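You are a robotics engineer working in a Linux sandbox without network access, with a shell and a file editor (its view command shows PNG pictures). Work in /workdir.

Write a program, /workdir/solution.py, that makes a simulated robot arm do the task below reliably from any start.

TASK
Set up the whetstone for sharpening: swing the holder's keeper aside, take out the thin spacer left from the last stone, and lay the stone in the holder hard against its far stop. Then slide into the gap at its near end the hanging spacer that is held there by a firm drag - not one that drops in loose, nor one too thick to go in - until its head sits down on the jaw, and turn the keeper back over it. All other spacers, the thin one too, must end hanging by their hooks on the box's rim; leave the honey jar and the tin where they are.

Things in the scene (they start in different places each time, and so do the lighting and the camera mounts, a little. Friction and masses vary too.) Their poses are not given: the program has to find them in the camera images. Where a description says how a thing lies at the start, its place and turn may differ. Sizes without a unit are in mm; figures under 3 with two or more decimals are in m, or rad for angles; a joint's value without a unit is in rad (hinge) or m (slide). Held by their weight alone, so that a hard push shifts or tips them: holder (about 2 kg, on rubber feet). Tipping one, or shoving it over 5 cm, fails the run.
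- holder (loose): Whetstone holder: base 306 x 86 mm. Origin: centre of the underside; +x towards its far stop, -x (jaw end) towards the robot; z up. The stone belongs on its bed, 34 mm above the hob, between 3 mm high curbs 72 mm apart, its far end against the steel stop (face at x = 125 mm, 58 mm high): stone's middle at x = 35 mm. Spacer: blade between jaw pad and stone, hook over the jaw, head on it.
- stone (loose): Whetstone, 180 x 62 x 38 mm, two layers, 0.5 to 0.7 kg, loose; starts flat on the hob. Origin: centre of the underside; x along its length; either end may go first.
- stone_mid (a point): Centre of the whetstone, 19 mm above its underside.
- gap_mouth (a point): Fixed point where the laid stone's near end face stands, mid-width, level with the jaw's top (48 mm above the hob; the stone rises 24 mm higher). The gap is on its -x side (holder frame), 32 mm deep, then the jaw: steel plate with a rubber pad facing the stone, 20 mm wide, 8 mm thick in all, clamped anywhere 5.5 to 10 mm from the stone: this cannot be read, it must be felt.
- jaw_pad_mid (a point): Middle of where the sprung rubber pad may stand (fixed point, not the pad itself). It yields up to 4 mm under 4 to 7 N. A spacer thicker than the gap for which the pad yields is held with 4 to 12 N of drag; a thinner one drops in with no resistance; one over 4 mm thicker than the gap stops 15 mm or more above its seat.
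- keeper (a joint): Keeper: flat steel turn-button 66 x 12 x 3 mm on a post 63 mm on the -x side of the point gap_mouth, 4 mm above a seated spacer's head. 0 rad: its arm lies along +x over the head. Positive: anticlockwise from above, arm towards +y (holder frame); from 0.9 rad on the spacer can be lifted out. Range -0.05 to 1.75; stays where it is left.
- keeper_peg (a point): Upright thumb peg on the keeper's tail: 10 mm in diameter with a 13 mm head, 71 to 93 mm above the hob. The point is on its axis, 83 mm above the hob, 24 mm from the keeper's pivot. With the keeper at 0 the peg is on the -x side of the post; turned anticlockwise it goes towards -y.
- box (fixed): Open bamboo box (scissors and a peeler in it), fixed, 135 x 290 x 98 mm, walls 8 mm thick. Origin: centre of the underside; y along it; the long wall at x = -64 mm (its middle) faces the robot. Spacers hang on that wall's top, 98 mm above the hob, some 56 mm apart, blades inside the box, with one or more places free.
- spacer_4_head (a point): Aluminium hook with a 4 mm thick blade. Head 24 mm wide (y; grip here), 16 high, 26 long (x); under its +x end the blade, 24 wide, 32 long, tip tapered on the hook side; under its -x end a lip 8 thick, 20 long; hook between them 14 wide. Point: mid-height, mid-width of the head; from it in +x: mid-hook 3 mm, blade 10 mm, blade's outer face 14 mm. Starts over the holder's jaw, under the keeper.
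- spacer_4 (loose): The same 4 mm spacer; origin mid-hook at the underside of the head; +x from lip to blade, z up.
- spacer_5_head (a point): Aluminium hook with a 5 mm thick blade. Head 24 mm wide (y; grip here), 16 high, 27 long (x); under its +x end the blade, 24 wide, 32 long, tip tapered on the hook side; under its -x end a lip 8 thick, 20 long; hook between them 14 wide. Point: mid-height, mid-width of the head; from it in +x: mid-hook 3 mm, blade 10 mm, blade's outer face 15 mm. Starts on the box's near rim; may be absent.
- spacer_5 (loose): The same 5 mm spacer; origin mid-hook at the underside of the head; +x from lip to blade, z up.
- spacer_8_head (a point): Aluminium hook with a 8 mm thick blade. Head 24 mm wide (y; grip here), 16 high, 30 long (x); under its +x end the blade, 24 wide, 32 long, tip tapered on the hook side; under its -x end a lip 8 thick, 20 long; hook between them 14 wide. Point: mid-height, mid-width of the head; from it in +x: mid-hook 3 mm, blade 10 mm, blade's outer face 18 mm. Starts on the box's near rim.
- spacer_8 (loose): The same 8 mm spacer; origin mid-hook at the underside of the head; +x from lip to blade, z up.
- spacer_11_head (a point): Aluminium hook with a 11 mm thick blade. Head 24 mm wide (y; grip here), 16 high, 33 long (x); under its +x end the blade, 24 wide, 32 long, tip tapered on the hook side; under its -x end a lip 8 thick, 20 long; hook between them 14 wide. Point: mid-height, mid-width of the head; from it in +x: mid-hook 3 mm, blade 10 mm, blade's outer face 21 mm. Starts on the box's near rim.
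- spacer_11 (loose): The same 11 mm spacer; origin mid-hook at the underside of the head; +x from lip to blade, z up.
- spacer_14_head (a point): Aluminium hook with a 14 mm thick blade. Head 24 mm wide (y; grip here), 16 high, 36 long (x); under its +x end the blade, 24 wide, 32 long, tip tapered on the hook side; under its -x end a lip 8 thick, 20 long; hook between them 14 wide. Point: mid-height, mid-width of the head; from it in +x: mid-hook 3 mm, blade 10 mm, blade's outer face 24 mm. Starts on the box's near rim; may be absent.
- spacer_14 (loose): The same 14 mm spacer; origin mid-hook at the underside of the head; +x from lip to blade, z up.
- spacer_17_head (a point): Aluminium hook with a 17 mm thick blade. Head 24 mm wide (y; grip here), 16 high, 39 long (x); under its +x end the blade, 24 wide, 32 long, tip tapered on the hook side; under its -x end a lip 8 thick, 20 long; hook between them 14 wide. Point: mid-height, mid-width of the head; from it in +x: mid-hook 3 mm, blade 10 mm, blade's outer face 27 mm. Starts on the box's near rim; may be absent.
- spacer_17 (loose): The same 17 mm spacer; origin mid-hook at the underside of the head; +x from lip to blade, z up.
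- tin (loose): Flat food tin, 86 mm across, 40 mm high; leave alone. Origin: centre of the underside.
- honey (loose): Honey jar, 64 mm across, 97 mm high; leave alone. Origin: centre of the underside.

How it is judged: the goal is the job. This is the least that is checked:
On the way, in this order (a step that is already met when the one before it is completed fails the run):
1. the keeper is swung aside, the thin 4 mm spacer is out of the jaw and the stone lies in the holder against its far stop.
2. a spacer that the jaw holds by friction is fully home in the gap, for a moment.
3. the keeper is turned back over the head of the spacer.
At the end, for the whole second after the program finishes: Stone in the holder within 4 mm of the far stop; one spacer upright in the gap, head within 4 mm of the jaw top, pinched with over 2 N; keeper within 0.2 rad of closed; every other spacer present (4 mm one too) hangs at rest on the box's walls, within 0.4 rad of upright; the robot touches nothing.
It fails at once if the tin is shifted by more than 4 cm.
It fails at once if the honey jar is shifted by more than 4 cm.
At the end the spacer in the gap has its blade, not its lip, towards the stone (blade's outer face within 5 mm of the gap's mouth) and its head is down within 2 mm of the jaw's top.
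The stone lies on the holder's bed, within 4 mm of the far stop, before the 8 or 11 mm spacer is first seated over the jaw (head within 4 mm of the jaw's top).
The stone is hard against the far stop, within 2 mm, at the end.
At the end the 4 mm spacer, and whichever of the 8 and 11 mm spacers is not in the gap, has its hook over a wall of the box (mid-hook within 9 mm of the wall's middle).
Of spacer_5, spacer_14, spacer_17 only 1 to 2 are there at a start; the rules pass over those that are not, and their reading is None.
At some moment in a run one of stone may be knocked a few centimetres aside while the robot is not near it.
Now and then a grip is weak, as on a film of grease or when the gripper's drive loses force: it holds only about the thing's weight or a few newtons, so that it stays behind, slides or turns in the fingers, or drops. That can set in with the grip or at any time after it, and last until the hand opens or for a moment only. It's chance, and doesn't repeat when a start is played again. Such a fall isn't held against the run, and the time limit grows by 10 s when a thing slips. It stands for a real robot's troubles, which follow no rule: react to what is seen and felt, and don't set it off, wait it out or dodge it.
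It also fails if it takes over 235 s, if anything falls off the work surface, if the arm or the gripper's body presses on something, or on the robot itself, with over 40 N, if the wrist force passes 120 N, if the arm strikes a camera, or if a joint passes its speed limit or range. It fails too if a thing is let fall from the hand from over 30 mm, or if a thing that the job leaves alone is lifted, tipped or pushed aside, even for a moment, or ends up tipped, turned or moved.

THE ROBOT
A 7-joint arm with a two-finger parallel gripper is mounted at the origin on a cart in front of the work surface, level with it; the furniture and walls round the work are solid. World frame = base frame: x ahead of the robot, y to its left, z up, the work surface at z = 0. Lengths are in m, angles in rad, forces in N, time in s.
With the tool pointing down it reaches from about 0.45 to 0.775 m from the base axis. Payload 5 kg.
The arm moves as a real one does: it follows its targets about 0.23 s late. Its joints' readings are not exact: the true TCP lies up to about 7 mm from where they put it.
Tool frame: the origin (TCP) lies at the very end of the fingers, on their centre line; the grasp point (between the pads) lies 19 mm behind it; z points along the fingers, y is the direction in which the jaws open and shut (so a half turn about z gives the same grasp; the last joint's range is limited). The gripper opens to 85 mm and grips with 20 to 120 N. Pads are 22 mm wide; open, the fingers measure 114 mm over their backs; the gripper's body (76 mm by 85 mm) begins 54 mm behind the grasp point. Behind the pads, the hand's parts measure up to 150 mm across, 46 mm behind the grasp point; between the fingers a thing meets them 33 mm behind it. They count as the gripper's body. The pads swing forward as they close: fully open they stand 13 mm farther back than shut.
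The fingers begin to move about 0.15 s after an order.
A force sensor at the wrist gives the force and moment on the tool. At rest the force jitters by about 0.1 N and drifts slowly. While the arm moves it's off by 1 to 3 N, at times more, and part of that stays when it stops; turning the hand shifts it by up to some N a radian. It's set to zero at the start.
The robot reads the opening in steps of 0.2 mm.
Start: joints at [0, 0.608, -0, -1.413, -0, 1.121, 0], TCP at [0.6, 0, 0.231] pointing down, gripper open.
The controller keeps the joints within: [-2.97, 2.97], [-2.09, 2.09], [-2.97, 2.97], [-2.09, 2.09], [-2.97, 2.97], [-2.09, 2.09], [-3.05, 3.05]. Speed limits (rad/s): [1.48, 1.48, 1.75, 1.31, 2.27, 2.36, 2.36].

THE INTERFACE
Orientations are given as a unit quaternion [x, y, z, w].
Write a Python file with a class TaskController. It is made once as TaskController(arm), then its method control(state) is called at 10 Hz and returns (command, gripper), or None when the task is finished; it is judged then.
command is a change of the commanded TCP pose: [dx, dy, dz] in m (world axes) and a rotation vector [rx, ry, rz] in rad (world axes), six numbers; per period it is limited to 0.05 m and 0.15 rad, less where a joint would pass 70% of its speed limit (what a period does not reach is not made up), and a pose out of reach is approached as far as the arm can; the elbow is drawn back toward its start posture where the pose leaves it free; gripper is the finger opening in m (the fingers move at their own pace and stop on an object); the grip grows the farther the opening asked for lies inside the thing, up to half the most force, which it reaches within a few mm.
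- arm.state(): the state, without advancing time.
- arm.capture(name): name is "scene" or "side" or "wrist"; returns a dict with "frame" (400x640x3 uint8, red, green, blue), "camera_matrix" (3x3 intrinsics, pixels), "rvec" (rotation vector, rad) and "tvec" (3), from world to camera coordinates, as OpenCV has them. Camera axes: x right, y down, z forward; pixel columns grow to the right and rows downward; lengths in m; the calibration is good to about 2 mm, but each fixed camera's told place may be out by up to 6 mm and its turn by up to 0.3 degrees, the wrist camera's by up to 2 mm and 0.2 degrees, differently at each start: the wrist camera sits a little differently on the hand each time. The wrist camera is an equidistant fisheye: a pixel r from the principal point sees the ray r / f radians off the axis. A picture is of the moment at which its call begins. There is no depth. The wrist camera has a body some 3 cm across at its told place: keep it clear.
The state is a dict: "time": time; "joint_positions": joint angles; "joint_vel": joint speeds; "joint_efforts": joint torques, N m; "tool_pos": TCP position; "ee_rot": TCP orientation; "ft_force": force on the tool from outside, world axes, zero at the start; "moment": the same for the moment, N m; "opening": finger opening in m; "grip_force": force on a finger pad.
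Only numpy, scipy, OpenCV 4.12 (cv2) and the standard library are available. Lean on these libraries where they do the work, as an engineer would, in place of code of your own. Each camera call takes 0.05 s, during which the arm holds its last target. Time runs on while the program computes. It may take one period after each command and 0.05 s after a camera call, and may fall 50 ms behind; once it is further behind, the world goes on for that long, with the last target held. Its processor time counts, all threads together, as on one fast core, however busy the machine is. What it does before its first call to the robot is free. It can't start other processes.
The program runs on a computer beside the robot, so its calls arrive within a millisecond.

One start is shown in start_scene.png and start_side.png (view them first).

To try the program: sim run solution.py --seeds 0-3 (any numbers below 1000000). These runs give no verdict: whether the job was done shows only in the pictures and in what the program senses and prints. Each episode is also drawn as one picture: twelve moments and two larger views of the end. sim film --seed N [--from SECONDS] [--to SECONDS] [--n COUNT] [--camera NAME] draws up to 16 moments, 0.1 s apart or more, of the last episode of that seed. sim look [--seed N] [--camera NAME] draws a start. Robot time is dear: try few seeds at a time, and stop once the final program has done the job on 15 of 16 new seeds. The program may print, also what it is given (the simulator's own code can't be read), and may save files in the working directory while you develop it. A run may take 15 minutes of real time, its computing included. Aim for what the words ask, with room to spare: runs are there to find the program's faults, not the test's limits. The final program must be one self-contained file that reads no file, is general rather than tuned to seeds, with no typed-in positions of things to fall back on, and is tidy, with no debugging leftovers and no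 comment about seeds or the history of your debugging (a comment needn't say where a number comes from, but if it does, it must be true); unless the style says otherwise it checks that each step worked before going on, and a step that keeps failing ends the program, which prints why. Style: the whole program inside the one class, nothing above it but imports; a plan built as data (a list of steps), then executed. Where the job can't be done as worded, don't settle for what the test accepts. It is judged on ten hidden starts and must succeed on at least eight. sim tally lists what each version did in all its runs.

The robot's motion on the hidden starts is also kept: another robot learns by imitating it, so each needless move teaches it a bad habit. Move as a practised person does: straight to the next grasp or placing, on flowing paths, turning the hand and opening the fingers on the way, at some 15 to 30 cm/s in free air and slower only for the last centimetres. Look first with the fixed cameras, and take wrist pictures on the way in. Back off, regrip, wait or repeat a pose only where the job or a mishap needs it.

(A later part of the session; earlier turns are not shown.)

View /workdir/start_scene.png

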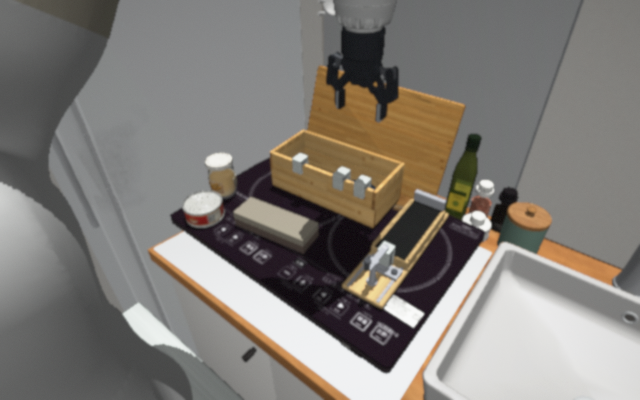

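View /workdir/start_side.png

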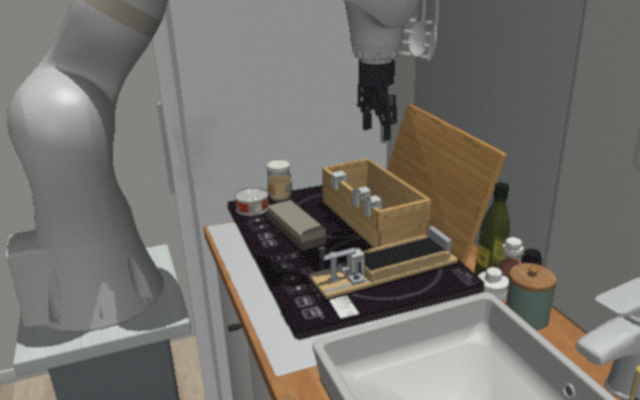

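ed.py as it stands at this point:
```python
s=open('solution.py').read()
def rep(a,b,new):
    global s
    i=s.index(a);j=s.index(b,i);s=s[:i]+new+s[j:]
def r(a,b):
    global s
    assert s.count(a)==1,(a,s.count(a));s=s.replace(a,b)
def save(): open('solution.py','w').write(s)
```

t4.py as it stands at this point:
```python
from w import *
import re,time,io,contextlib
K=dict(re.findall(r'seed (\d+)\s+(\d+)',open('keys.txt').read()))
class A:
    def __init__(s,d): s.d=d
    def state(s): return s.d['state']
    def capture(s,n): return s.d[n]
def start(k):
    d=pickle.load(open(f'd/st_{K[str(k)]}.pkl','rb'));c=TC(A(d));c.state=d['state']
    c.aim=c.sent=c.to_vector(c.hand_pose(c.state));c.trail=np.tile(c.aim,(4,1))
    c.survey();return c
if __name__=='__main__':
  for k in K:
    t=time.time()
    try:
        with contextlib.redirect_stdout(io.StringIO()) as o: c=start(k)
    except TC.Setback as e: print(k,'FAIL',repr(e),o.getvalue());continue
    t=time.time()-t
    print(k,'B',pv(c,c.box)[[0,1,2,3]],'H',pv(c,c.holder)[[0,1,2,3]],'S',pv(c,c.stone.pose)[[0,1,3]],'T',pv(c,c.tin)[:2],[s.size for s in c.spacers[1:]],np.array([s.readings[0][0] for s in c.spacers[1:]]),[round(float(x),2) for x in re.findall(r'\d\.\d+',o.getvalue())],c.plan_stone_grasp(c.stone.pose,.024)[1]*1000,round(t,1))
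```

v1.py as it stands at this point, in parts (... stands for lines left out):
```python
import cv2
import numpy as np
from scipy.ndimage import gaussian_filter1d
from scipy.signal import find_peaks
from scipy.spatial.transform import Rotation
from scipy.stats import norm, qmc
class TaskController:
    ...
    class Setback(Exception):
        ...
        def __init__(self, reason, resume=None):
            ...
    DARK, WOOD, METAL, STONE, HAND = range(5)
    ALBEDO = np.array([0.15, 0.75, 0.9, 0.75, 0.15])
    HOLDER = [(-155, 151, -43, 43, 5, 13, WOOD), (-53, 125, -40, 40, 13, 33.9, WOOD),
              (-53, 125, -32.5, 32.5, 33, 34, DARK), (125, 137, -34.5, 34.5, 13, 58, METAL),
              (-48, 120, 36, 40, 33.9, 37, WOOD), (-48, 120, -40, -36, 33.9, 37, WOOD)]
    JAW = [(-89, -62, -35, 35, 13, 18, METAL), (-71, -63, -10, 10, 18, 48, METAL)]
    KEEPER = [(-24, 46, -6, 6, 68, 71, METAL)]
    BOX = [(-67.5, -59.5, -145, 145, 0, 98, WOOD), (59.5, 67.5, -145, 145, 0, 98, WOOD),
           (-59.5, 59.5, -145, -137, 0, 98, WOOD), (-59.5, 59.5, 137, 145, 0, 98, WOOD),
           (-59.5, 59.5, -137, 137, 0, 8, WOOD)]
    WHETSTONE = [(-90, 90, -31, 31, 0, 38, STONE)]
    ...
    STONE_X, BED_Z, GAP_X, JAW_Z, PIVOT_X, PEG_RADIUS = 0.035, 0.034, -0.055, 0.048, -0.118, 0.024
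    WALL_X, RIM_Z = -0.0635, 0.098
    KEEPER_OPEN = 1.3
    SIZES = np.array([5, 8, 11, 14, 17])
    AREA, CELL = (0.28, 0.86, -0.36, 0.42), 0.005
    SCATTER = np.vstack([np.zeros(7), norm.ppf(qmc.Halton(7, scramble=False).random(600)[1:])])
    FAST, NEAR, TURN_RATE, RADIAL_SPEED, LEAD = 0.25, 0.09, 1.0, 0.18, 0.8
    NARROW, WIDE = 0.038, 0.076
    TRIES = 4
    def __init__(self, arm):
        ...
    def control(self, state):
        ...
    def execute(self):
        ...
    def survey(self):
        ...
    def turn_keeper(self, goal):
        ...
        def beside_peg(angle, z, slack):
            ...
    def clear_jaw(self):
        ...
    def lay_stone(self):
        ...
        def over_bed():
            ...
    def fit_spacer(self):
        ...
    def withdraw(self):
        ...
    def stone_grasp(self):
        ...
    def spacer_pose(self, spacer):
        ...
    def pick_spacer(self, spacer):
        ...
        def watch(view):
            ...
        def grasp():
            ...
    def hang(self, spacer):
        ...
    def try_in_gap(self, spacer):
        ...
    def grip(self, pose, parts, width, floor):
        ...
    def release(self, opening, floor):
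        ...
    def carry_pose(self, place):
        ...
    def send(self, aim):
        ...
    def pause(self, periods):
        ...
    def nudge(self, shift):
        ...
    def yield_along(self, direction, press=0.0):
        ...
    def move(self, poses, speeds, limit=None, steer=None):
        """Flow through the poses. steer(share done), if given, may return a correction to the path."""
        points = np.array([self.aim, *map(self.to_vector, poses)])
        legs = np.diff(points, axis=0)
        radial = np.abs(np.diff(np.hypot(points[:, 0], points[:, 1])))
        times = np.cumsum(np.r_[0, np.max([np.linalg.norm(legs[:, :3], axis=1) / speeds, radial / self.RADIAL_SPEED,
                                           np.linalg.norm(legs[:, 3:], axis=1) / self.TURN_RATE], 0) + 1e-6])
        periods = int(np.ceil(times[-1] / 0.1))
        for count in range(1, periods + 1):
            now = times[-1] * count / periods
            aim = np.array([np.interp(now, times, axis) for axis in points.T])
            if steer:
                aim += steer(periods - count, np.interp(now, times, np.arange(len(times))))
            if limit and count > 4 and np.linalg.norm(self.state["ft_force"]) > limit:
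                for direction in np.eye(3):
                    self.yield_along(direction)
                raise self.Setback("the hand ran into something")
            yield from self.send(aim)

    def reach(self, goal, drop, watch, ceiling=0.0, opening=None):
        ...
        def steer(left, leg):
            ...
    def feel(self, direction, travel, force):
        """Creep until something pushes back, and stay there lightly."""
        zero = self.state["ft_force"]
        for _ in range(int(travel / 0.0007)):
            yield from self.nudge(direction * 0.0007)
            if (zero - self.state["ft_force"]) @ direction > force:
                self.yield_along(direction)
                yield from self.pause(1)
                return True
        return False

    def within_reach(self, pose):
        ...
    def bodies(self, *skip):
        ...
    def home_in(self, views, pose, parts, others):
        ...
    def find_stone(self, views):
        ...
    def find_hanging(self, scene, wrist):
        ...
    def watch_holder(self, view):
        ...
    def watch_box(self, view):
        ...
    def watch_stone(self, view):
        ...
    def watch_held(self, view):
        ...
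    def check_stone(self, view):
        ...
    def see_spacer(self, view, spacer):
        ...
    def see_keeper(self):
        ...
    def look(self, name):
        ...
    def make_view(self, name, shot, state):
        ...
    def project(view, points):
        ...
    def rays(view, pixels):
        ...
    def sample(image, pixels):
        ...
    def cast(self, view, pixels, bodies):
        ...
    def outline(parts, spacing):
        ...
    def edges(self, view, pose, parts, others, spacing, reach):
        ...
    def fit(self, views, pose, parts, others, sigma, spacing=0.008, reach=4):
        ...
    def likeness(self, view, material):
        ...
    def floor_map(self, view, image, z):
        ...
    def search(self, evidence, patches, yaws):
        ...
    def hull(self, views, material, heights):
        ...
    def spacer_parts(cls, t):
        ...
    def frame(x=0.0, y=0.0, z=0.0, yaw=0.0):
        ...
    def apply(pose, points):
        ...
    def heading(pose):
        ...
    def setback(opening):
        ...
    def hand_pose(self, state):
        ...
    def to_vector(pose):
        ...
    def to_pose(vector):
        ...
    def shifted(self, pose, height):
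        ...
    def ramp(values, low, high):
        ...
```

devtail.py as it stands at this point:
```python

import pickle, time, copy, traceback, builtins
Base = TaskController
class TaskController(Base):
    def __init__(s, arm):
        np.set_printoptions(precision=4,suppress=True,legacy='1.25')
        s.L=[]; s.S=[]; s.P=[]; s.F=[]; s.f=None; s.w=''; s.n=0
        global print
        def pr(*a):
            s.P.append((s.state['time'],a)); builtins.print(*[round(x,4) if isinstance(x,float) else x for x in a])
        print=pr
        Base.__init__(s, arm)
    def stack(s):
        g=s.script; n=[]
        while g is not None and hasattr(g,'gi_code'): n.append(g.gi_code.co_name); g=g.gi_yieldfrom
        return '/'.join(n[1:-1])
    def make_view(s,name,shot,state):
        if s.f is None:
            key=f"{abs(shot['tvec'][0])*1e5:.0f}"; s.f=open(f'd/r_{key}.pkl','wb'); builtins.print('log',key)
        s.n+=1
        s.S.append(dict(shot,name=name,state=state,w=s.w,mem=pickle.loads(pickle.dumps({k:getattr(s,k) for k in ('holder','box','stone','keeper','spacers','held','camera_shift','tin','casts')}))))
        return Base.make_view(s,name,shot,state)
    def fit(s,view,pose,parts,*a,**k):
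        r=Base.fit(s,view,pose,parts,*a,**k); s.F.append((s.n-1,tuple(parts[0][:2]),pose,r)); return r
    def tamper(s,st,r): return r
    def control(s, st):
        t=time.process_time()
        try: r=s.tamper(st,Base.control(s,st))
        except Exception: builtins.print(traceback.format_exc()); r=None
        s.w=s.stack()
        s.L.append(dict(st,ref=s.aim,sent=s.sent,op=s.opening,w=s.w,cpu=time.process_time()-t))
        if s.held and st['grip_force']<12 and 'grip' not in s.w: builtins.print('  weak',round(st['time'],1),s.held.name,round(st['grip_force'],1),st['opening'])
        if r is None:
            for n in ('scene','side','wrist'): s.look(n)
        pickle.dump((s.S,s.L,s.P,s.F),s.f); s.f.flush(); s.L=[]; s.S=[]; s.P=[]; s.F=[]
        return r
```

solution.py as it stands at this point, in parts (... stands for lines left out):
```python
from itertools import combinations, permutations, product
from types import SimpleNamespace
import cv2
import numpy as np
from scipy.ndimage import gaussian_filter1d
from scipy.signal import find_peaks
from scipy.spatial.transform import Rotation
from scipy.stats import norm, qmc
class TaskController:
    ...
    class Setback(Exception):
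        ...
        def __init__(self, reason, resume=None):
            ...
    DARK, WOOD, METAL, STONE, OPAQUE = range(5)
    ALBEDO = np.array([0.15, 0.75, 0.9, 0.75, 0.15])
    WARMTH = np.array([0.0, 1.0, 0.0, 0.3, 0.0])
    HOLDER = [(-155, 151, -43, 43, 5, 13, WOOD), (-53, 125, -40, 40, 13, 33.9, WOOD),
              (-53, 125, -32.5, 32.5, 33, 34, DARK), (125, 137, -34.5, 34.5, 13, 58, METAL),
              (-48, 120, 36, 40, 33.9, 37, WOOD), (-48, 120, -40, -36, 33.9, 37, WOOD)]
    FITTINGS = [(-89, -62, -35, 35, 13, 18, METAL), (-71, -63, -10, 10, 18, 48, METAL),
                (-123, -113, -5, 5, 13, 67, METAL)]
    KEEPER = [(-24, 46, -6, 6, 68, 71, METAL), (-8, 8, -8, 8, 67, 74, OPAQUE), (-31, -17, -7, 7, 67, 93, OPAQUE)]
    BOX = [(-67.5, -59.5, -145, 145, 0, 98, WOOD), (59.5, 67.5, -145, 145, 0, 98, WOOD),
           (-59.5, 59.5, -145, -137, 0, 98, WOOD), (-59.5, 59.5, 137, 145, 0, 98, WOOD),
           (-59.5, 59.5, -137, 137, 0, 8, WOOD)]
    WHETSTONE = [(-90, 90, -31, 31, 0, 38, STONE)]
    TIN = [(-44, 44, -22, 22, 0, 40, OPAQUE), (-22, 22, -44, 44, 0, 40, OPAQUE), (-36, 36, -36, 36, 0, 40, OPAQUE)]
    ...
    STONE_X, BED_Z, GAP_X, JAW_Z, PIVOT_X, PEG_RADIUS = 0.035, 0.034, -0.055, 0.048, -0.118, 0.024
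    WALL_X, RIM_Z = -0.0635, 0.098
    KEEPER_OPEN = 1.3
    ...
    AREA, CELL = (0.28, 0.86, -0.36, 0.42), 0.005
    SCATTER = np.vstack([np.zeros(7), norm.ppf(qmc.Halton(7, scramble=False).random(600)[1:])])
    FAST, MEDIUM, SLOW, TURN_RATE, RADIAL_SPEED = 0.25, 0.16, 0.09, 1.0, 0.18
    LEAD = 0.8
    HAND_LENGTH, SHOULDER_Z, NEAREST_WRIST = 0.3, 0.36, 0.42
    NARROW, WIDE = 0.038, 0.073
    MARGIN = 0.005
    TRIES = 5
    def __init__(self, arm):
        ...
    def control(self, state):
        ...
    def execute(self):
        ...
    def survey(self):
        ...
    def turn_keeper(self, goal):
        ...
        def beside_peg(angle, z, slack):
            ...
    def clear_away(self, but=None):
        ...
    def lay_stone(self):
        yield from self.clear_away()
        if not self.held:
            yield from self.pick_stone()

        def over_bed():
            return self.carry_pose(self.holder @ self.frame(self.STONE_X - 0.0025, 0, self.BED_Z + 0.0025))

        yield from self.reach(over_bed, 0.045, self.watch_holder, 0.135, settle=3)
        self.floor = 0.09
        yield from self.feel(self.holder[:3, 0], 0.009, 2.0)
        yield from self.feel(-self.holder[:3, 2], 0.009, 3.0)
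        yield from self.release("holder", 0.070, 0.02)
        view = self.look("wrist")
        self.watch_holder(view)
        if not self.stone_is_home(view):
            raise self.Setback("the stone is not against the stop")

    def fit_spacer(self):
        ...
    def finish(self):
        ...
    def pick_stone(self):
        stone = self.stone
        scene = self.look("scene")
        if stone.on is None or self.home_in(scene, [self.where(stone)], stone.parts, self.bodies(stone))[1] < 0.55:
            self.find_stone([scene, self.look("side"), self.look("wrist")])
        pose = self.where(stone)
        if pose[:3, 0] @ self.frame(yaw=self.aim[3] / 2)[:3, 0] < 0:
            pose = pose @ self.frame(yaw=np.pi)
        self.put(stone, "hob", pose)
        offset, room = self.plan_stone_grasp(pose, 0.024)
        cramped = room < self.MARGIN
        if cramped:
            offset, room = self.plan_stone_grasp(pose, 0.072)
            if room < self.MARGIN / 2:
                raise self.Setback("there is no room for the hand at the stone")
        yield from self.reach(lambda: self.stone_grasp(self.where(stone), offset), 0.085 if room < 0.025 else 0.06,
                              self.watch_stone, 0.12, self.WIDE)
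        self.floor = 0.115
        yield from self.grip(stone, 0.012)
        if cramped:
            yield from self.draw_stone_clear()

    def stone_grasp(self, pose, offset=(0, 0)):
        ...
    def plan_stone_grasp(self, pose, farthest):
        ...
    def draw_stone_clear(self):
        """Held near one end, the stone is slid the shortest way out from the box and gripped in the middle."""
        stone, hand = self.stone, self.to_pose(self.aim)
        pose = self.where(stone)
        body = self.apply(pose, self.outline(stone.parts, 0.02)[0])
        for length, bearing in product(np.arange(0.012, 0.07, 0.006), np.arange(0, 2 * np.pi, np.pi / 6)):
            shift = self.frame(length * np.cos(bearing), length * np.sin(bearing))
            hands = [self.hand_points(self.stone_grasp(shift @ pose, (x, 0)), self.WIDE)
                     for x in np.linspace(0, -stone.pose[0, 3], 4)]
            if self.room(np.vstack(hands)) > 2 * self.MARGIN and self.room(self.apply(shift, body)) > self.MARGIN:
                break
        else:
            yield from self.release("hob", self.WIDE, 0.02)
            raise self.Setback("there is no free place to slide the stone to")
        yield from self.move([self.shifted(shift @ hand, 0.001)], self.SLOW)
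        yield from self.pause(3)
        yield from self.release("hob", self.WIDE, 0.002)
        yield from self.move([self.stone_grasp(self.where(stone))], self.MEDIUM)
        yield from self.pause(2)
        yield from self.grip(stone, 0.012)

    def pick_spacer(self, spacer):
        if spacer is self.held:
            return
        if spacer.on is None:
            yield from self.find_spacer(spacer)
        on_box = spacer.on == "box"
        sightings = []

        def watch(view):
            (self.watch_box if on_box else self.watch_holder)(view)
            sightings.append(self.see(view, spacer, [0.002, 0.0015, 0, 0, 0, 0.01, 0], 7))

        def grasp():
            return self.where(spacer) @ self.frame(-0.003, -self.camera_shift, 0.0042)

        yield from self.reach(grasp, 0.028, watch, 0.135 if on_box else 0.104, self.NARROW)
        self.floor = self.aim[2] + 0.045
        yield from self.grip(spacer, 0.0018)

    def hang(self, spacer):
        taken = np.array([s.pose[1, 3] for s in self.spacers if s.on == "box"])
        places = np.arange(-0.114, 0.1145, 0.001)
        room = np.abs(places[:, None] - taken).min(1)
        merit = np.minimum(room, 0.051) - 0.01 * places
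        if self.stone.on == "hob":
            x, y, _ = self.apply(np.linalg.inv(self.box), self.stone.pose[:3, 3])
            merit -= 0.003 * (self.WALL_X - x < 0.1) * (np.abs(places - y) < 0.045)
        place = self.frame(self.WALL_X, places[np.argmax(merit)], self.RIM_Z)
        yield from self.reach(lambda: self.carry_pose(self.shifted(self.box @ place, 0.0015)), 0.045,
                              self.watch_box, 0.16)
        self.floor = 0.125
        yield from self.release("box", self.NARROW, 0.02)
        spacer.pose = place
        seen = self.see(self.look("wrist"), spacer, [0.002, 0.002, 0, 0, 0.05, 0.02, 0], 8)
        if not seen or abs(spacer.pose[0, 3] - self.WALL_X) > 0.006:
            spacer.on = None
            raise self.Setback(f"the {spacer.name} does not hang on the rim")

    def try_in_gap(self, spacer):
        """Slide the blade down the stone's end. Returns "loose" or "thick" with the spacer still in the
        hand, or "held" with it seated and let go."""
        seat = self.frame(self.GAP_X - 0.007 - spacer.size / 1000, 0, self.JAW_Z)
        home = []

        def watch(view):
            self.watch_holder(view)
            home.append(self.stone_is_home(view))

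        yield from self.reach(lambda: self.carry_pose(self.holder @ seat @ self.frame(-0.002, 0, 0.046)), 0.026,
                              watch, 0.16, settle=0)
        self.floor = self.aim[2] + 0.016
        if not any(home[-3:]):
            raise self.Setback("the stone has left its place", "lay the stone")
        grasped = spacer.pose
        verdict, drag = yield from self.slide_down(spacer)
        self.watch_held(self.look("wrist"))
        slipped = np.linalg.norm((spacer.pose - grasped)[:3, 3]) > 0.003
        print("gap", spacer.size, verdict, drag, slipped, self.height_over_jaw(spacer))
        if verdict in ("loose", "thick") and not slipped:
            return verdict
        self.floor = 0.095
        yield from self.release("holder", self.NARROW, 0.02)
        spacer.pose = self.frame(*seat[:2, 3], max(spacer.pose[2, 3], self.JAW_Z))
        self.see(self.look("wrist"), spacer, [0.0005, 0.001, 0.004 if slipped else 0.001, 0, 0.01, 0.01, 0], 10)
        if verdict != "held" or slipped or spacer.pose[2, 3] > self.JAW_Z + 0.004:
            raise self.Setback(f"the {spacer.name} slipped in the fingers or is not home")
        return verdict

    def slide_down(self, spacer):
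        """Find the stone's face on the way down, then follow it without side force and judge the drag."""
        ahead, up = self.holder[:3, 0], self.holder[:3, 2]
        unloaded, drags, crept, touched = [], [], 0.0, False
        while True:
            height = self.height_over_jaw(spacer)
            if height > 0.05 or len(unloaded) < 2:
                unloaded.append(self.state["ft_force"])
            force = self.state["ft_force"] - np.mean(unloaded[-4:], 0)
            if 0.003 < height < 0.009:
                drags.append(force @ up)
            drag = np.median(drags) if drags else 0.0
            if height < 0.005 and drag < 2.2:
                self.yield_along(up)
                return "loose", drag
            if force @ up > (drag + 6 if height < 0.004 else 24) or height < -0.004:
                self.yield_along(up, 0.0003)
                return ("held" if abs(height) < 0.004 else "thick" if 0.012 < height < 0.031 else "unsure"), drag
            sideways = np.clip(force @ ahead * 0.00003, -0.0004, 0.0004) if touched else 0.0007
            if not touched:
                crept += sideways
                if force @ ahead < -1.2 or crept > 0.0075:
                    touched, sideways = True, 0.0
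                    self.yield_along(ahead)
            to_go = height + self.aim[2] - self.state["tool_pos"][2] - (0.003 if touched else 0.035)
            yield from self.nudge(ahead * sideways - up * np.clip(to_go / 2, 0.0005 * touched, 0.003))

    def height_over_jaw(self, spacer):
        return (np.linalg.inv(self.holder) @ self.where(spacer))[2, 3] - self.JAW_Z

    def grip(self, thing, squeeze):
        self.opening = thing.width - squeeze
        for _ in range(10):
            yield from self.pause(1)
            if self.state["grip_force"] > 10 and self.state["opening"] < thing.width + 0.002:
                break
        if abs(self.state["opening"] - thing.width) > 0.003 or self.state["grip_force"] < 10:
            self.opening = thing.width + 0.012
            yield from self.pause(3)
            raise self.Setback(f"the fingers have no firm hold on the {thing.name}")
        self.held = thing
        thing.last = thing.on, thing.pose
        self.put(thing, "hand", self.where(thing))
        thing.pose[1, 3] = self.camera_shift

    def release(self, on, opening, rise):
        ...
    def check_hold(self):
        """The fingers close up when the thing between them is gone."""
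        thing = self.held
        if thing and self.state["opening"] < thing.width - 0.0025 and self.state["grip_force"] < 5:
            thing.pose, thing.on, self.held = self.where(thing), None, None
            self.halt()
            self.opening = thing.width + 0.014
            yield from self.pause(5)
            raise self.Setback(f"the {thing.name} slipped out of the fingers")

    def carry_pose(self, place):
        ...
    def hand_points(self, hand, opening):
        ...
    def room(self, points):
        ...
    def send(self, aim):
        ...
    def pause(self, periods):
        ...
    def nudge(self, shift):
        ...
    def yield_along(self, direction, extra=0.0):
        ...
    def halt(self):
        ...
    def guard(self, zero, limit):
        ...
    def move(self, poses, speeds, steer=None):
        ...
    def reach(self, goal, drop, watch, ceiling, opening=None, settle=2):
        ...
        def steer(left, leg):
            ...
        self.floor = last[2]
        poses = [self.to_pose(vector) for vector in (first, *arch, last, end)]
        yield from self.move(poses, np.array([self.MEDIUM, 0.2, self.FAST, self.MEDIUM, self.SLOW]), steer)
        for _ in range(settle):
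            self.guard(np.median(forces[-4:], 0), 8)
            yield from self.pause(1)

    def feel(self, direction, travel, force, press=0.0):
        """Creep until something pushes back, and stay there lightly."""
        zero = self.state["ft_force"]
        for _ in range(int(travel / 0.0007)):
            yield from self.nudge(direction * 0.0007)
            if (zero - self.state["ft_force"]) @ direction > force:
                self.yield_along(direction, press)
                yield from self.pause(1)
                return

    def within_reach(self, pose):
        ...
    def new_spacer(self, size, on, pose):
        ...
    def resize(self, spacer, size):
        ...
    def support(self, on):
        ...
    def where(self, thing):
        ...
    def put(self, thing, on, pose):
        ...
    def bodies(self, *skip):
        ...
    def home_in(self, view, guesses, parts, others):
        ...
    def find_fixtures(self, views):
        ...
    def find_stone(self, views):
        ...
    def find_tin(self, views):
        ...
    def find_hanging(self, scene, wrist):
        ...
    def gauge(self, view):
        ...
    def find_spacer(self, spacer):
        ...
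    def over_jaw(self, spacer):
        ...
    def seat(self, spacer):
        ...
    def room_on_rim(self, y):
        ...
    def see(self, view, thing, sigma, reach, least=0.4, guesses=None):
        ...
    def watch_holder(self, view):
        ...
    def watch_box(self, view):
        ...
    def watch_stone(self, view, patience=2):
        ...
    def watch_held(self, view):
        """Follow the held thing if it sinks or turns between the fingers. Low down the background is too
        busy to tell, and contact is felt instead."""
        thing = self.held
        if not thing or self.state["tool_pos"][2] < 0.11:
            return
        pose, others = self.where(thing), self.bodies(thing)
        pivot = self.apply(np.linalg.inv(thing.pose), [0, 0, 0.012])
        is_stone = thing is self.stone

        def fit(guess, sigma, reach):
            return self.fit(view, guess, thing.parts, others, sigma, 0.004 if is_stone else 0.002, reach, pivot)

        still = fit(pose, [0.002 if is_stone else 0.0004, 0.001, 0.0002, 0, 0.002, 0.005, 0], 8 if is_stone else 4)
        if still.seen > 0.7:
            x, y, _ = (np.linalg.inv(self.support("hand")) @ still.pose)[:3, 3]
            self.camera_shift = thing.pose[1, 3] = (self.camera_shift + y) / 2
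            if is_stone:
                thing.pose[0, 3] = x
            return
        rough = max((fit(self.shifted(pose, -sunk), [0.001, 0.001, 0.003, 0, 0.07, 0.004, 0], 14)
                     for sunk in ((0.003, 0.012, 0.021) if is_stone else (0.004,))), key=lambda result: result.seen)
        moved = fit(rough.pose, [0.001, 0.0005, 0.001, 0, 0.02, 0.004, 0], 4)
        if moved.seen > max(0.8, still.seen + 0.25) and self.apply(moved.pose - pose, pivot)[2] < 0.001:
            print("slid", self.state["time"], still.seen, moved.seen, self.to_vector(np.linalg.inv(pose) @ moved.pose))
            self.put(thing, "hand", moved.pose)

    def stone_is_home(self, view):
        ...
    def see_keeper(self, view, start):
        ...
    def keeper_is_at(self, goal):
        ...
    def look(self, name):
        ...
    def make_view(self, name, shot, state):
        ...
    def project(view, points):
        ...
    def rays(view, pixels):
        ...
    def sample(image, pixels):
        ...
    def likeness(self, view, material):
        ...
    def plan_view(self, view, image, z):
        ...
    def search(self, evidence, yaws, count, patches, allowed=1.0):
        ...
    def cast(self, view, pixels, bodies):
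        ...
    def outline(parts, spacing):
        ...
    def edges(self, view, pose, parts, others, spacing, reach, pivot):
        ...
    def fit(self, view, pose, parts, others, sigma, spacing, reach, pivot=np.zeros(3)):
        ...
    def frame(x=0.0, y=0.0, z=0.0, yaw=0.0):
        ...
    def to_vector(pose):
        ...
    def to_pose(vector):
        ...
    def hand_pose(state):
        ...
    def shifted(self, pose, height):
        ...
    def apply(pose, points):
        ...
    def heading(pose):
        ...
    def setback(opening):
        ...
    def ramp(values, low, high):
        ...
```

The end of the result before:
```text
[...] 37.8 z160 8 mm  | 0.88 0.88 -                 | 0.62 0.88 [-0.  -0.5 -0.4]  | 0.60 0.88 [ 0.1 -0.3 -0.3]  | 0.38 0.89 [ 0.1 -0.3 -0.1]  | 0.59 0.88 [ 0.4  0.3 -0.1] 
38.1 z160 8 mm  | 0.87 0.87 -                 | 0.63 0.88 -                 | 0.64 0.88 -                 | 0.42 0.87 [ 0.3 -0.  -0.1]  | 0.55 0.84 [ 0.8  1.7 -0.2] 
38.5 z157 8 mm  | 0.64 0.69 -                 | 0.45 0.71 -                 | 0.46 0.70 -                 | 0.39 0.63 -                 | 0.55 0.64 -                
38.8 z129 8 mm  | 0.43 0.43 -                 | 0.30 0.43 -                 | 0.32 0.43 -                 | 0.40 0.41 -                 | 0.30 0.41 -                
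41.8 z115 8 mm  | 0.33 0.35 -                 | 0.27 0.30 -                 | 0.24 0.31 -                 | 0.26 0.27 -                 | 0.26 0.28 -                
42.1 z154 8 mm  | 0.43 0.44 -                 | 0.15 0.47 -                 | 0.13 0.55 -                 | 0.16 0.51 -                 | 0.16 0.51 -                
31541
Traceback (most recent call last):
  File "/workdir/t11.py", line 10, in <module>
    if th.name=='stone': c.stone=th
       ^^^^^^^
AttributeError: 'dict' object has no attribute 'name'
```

```bash
cd /workdir && python3 - <<'E'
from ed import *
r('''                thing.pose[0, 3] = x
            return
''','''                thing.pose[0, 3] = x
        if still.seen > 0.8:
            return
''')
r('max(0.8, still.seen + 0.25)','max(0.85, still.seen + 0.18)')
r('''        yield from self.reach(over_bed, 0.045, self.watch_holder, 0.135, settle=3)
        self.floor = 0.09
        yield from self.feel(self.holder[:3, 0], 0.009, 2.0)
        yield from self.feel(-self.holder[:3, 2], 0.009, 3.0)
''','''        drop = 0.045
        if np.linalg.norm(over_bed()[:3, 3] - self.aim[:3]) < 0.015:
            self.floor, drop = self.aim[2] + 0.004, 0.001
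        yield from self.reach(over_bed, drop, self.watch_holder, 0.135, settle=3)
        self.floor = 0.09
        yield from self.feel(self.holder[:3, 0], 0.012, 2.0)
        yield from self.feel(-self.holder[:3, 2], 0.03, 3.0)
''')
r('''            yield from self.find_spacer(spacer)
        on_box = spacer.on == "box"
        sightings = []
''','''            yield from self.stand_back(0.16)
            self.find_spacer(spacer)
        on_box = spacer.on == "box"
''')
r('''            sightings.append(self.see(view, spacer, [0.002, 0.0015, 0, 0, 0, 0.01, 0], 7))
''','''            self.see(view, spacer, [0.002, 0.0015, 0, 0, 0, 0.01, 0], 7)
''')
r('''            return self.where(spacer) @ self.frame(-0.003, -self.camera_shift, 0.0042)
''','''            over_weight = 0.0007 * spacer.size - 0.0058
            return self.where(spacer) @ self.frame(over_weight, -self.camera_shift, 0.0042)
''')
r('''        taken = np.array([s.pose[1, 3] for s in self.spacers if s.on == "box"])
        places = np.arange(-0.114, 0.1145, 0.001)
        room = np.abs(places[:, None] - taken).min(1)
        merit = np.minimum(room, 0.051) - 0.01 * places
''','''        places = np.arange(-0.114, 0.1145, 0.001)
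        merit = np.minimum([self.room_on_rim(y) for y in places], 0.051) - 0.01 * places
''')
rep('''        seat = self.frame(self.GAP_X - 0.007 - spacer.size''','    def height_over_jaw','''        home = []

        def watch(view):
            self.watch_holder(view)
            home.append(self.stone_is_home(view))

        def over_gap():
            return self.carry_pose(self.holder @ self.seat(spacer) @ self.frame(-0.002, 0, 0.046))

        yield from self.reach(over_gap, 0.026, watch, 0.16, settle=0)
        self.floor = self.aim[2] + 0.016
        if not any(home[-2:]):
            raise self.Setback("the stone has left its place", "lay the stone")
        verdict = yield from self.slide_down(spacer)
        if verdict in ("loose", "thick"):
            return verdict
        self.floor = 0.095
        yield from self.release("holder", self.NARROW, 0.02)
        spacer.pose = self.seat(spacer)
        if verdict != "held":
            yield from self.stand_back(0.11)
        self.see(self.look("wrist"), spacer, [0.0005, 0.001, 0.002, 0, 0.01, 0.01, 0], 6, 0.5,
                 None if verdict == "held" else self.over_jaw(spacer))
        if verdict != "held" or spacer.pose[2, 3] > self.JAW_Z + 0.004:
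            raise self.Setback(f"the {spacer.name} slipped in the fingers or is not home")
        return verdict

    def slide_down(self, spacer):
        """Find the stone's face on the way down, then follow it without side force until the head sits on the
        jaw, and judge the drag. If nothing stops the hand at the seat, the spacer has slipped: None."""
        ahead, up = self.holder[:3, 0], self.holder[:3, 2]
        unloaded, drags, crept, touched = [], [], 0.0, False
        while True:
            height = self.height_over_jaw(spacer)
            if height > 0.05 or len(unloaded) < 2:
                unloaded.append(self.state["ft_force"])
            force = self.state["ft_force"] - np.mean(unloaded[-4:], 0)
            if 0.004 < height < 0.01:
                drags.append(force @ up)
            drag = np.median(drags) if drags else 0.0
            if force @ up > (drag + 6 if height < 0.004 else 24) or height < -0.004:
                self.yield_along(up, 0.0003)
                print("gap", spacer.size, drag, height, force)
                if abs(height) < 0.004:
                    return "held" if drag > 2.2 else "loose"
                return "thick" if 0.012 < height < 0.031 else None
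            sideways = np.clip(force @ ahead * 0.00003, -0.0004, 0.0004) if touched else 0.0007
            if not touched:
                crept += sideways
                if force @ ahead < -1.2 or crept > 0.0075:
                    touched, sideways = True, 0.0
                    self.yield_along(ahead)
            to_go = height + self.aim[2] - self.state["tool_pos"][2] - (0.002 if touched else 0.035)
            yield from self.nudge(ahead * sideways - up * np.clip(to_go / 2, 0.0005 * touched, 0.003))

''')
r('''        thing.last = thing.on, thing.pose
''','')
r('''self.state["opening"] < thing.width - 0.0025 and self.state["grip_force"] < 5''','''self.state["opening"] < thing.width - 0.0012 and self.state["grip_force"] < 5''')
r('''    def feel(self, direction, travel, force, press=0.0):''','''    def stand_back(self, height):
        """Rise, if need be, to where the wrist camera has a view of what went wrong."""
        if self.aim[2] < height:
            yield from self.move([self.shifted(self.to_pose(self.aim), height - self.aim[2])], self.MEDIUM)
            yield from self.pause(2)

    def feel(self, direction, travel, force):''')
r('self.yield_along(direction, press)','self.yield_along(direction)')
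rep('''        scene = self.look("scene")
        if stone.on is None''','''        pose = self.where(stone)
        if pose[:3, 0] @''','''        if stone.on and self.home_in(self.look("scene"), [self.where(stone)], stone.parts, self.bodies(stone))[1] < 0.5:
            stone.on = None
        if not stone.on:
            yield from self.stand_back(0.2)
            self.find_stone([self.look(name) for name in ("scene", "side", "wrist")])
''')
save()
E
python3 - <<'E'
s=open('/workdir/devtail.py').read()
s=s.replace("s.S.append(dict(shot,name","s.S.append(dict(shot,frame=cv2.imencode('.png',shot['frame'])[1],name")
open('/workdir/devtail.py','w').write(s)
open('/workdir/ld.py','w').write('''import pickle,cv2
def load(k):
    f=open(f'd/r_{k}.pkl','rb');o=[[],[],[],[]]
    while True:
        try:
            for a,b in zip(o,pickle.load(f)): a+=b
        except Exception: break
    for s in o[0]:
        if s['frame'].ndim<3: s['frame']=cv2.imdecode(s['frame'],1)
    return o
''')
E
cat > t12.py <<'E'
from t4 import *
for k in K:
    with contextlib.redirect_stdout(io.StringIO()) as o: c=start(k)
    w=c.look('wrist');sc=c.look('scene');st=c.stone
    print(k,round(c.fit(w,c.where(st),st.parts,c.bodies(st),[.002,.002,.002,.01,.01,.01,0],.005,6).seen,2),len(c.edges(w,c.where(st),st.parts,c.bodies(st),.005,6,np.zeros(3))[0]),round(c.home_in(sc,[c.where(st)],st.parts,c.bodies(st))[1],2),end=' | ')
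t=time.process_time();b=cv2.imencode('.png',c.arm.d['wrist']['frame'])[1];print(len(b),time.process_time()-t)
E
python3 t12.py
```

```text
0 0.82 83 0.61 | 1 0.82 76 0.71 | 2 0.79 129 0.92 | 3 0.63 83 0.64 | 4 0.73 123 0.68 | 5 0.74 60 0.64 | 6 0.82 57 0.83 | 7 0.87 121 0.65 | 8 0.79 82 0.68 | 9 0.62 112 0.86 | 10 0.88 108 0.53 | 11 0.9 99 0.93 | 12 0.86 79 0.72 | 13 0.72 85 0.68 | 14 0.87 72 0.56 | 15 0.75 115 0.7 | 16 0.6 104 0.6 | 17 0.83 75 0.89 | 18 0.87 96 0.83 | 19 0.77 85 0.64 | 20 0.82 103 0.88 | 21 0.71 146 0.77 | 22 0.71 108 0.68 | 23 0.61 69 0.84 | 24 0.67 86 0.9 | 25 0.89 88 0.97 | 26 0.82 73 0.78 | 27 0.72 37 0.86 | 28 0.89 80 0.68 | 29 0.89 76 0.81 | 30 0.69 79 0.89 | 31 0.65 87 0.66 | 32 0.67 149 0.78 | 33 0.78 118 0.8 | 34 0.76 92 0.67 | 35 0.72 87 0.85 | 36 0.78 78 0.75 | 37 0.93 54 0.6 | 38 0.66 121 0.63 | 39 0.88 75 0.69 | 347855 0.01818179500000383
```

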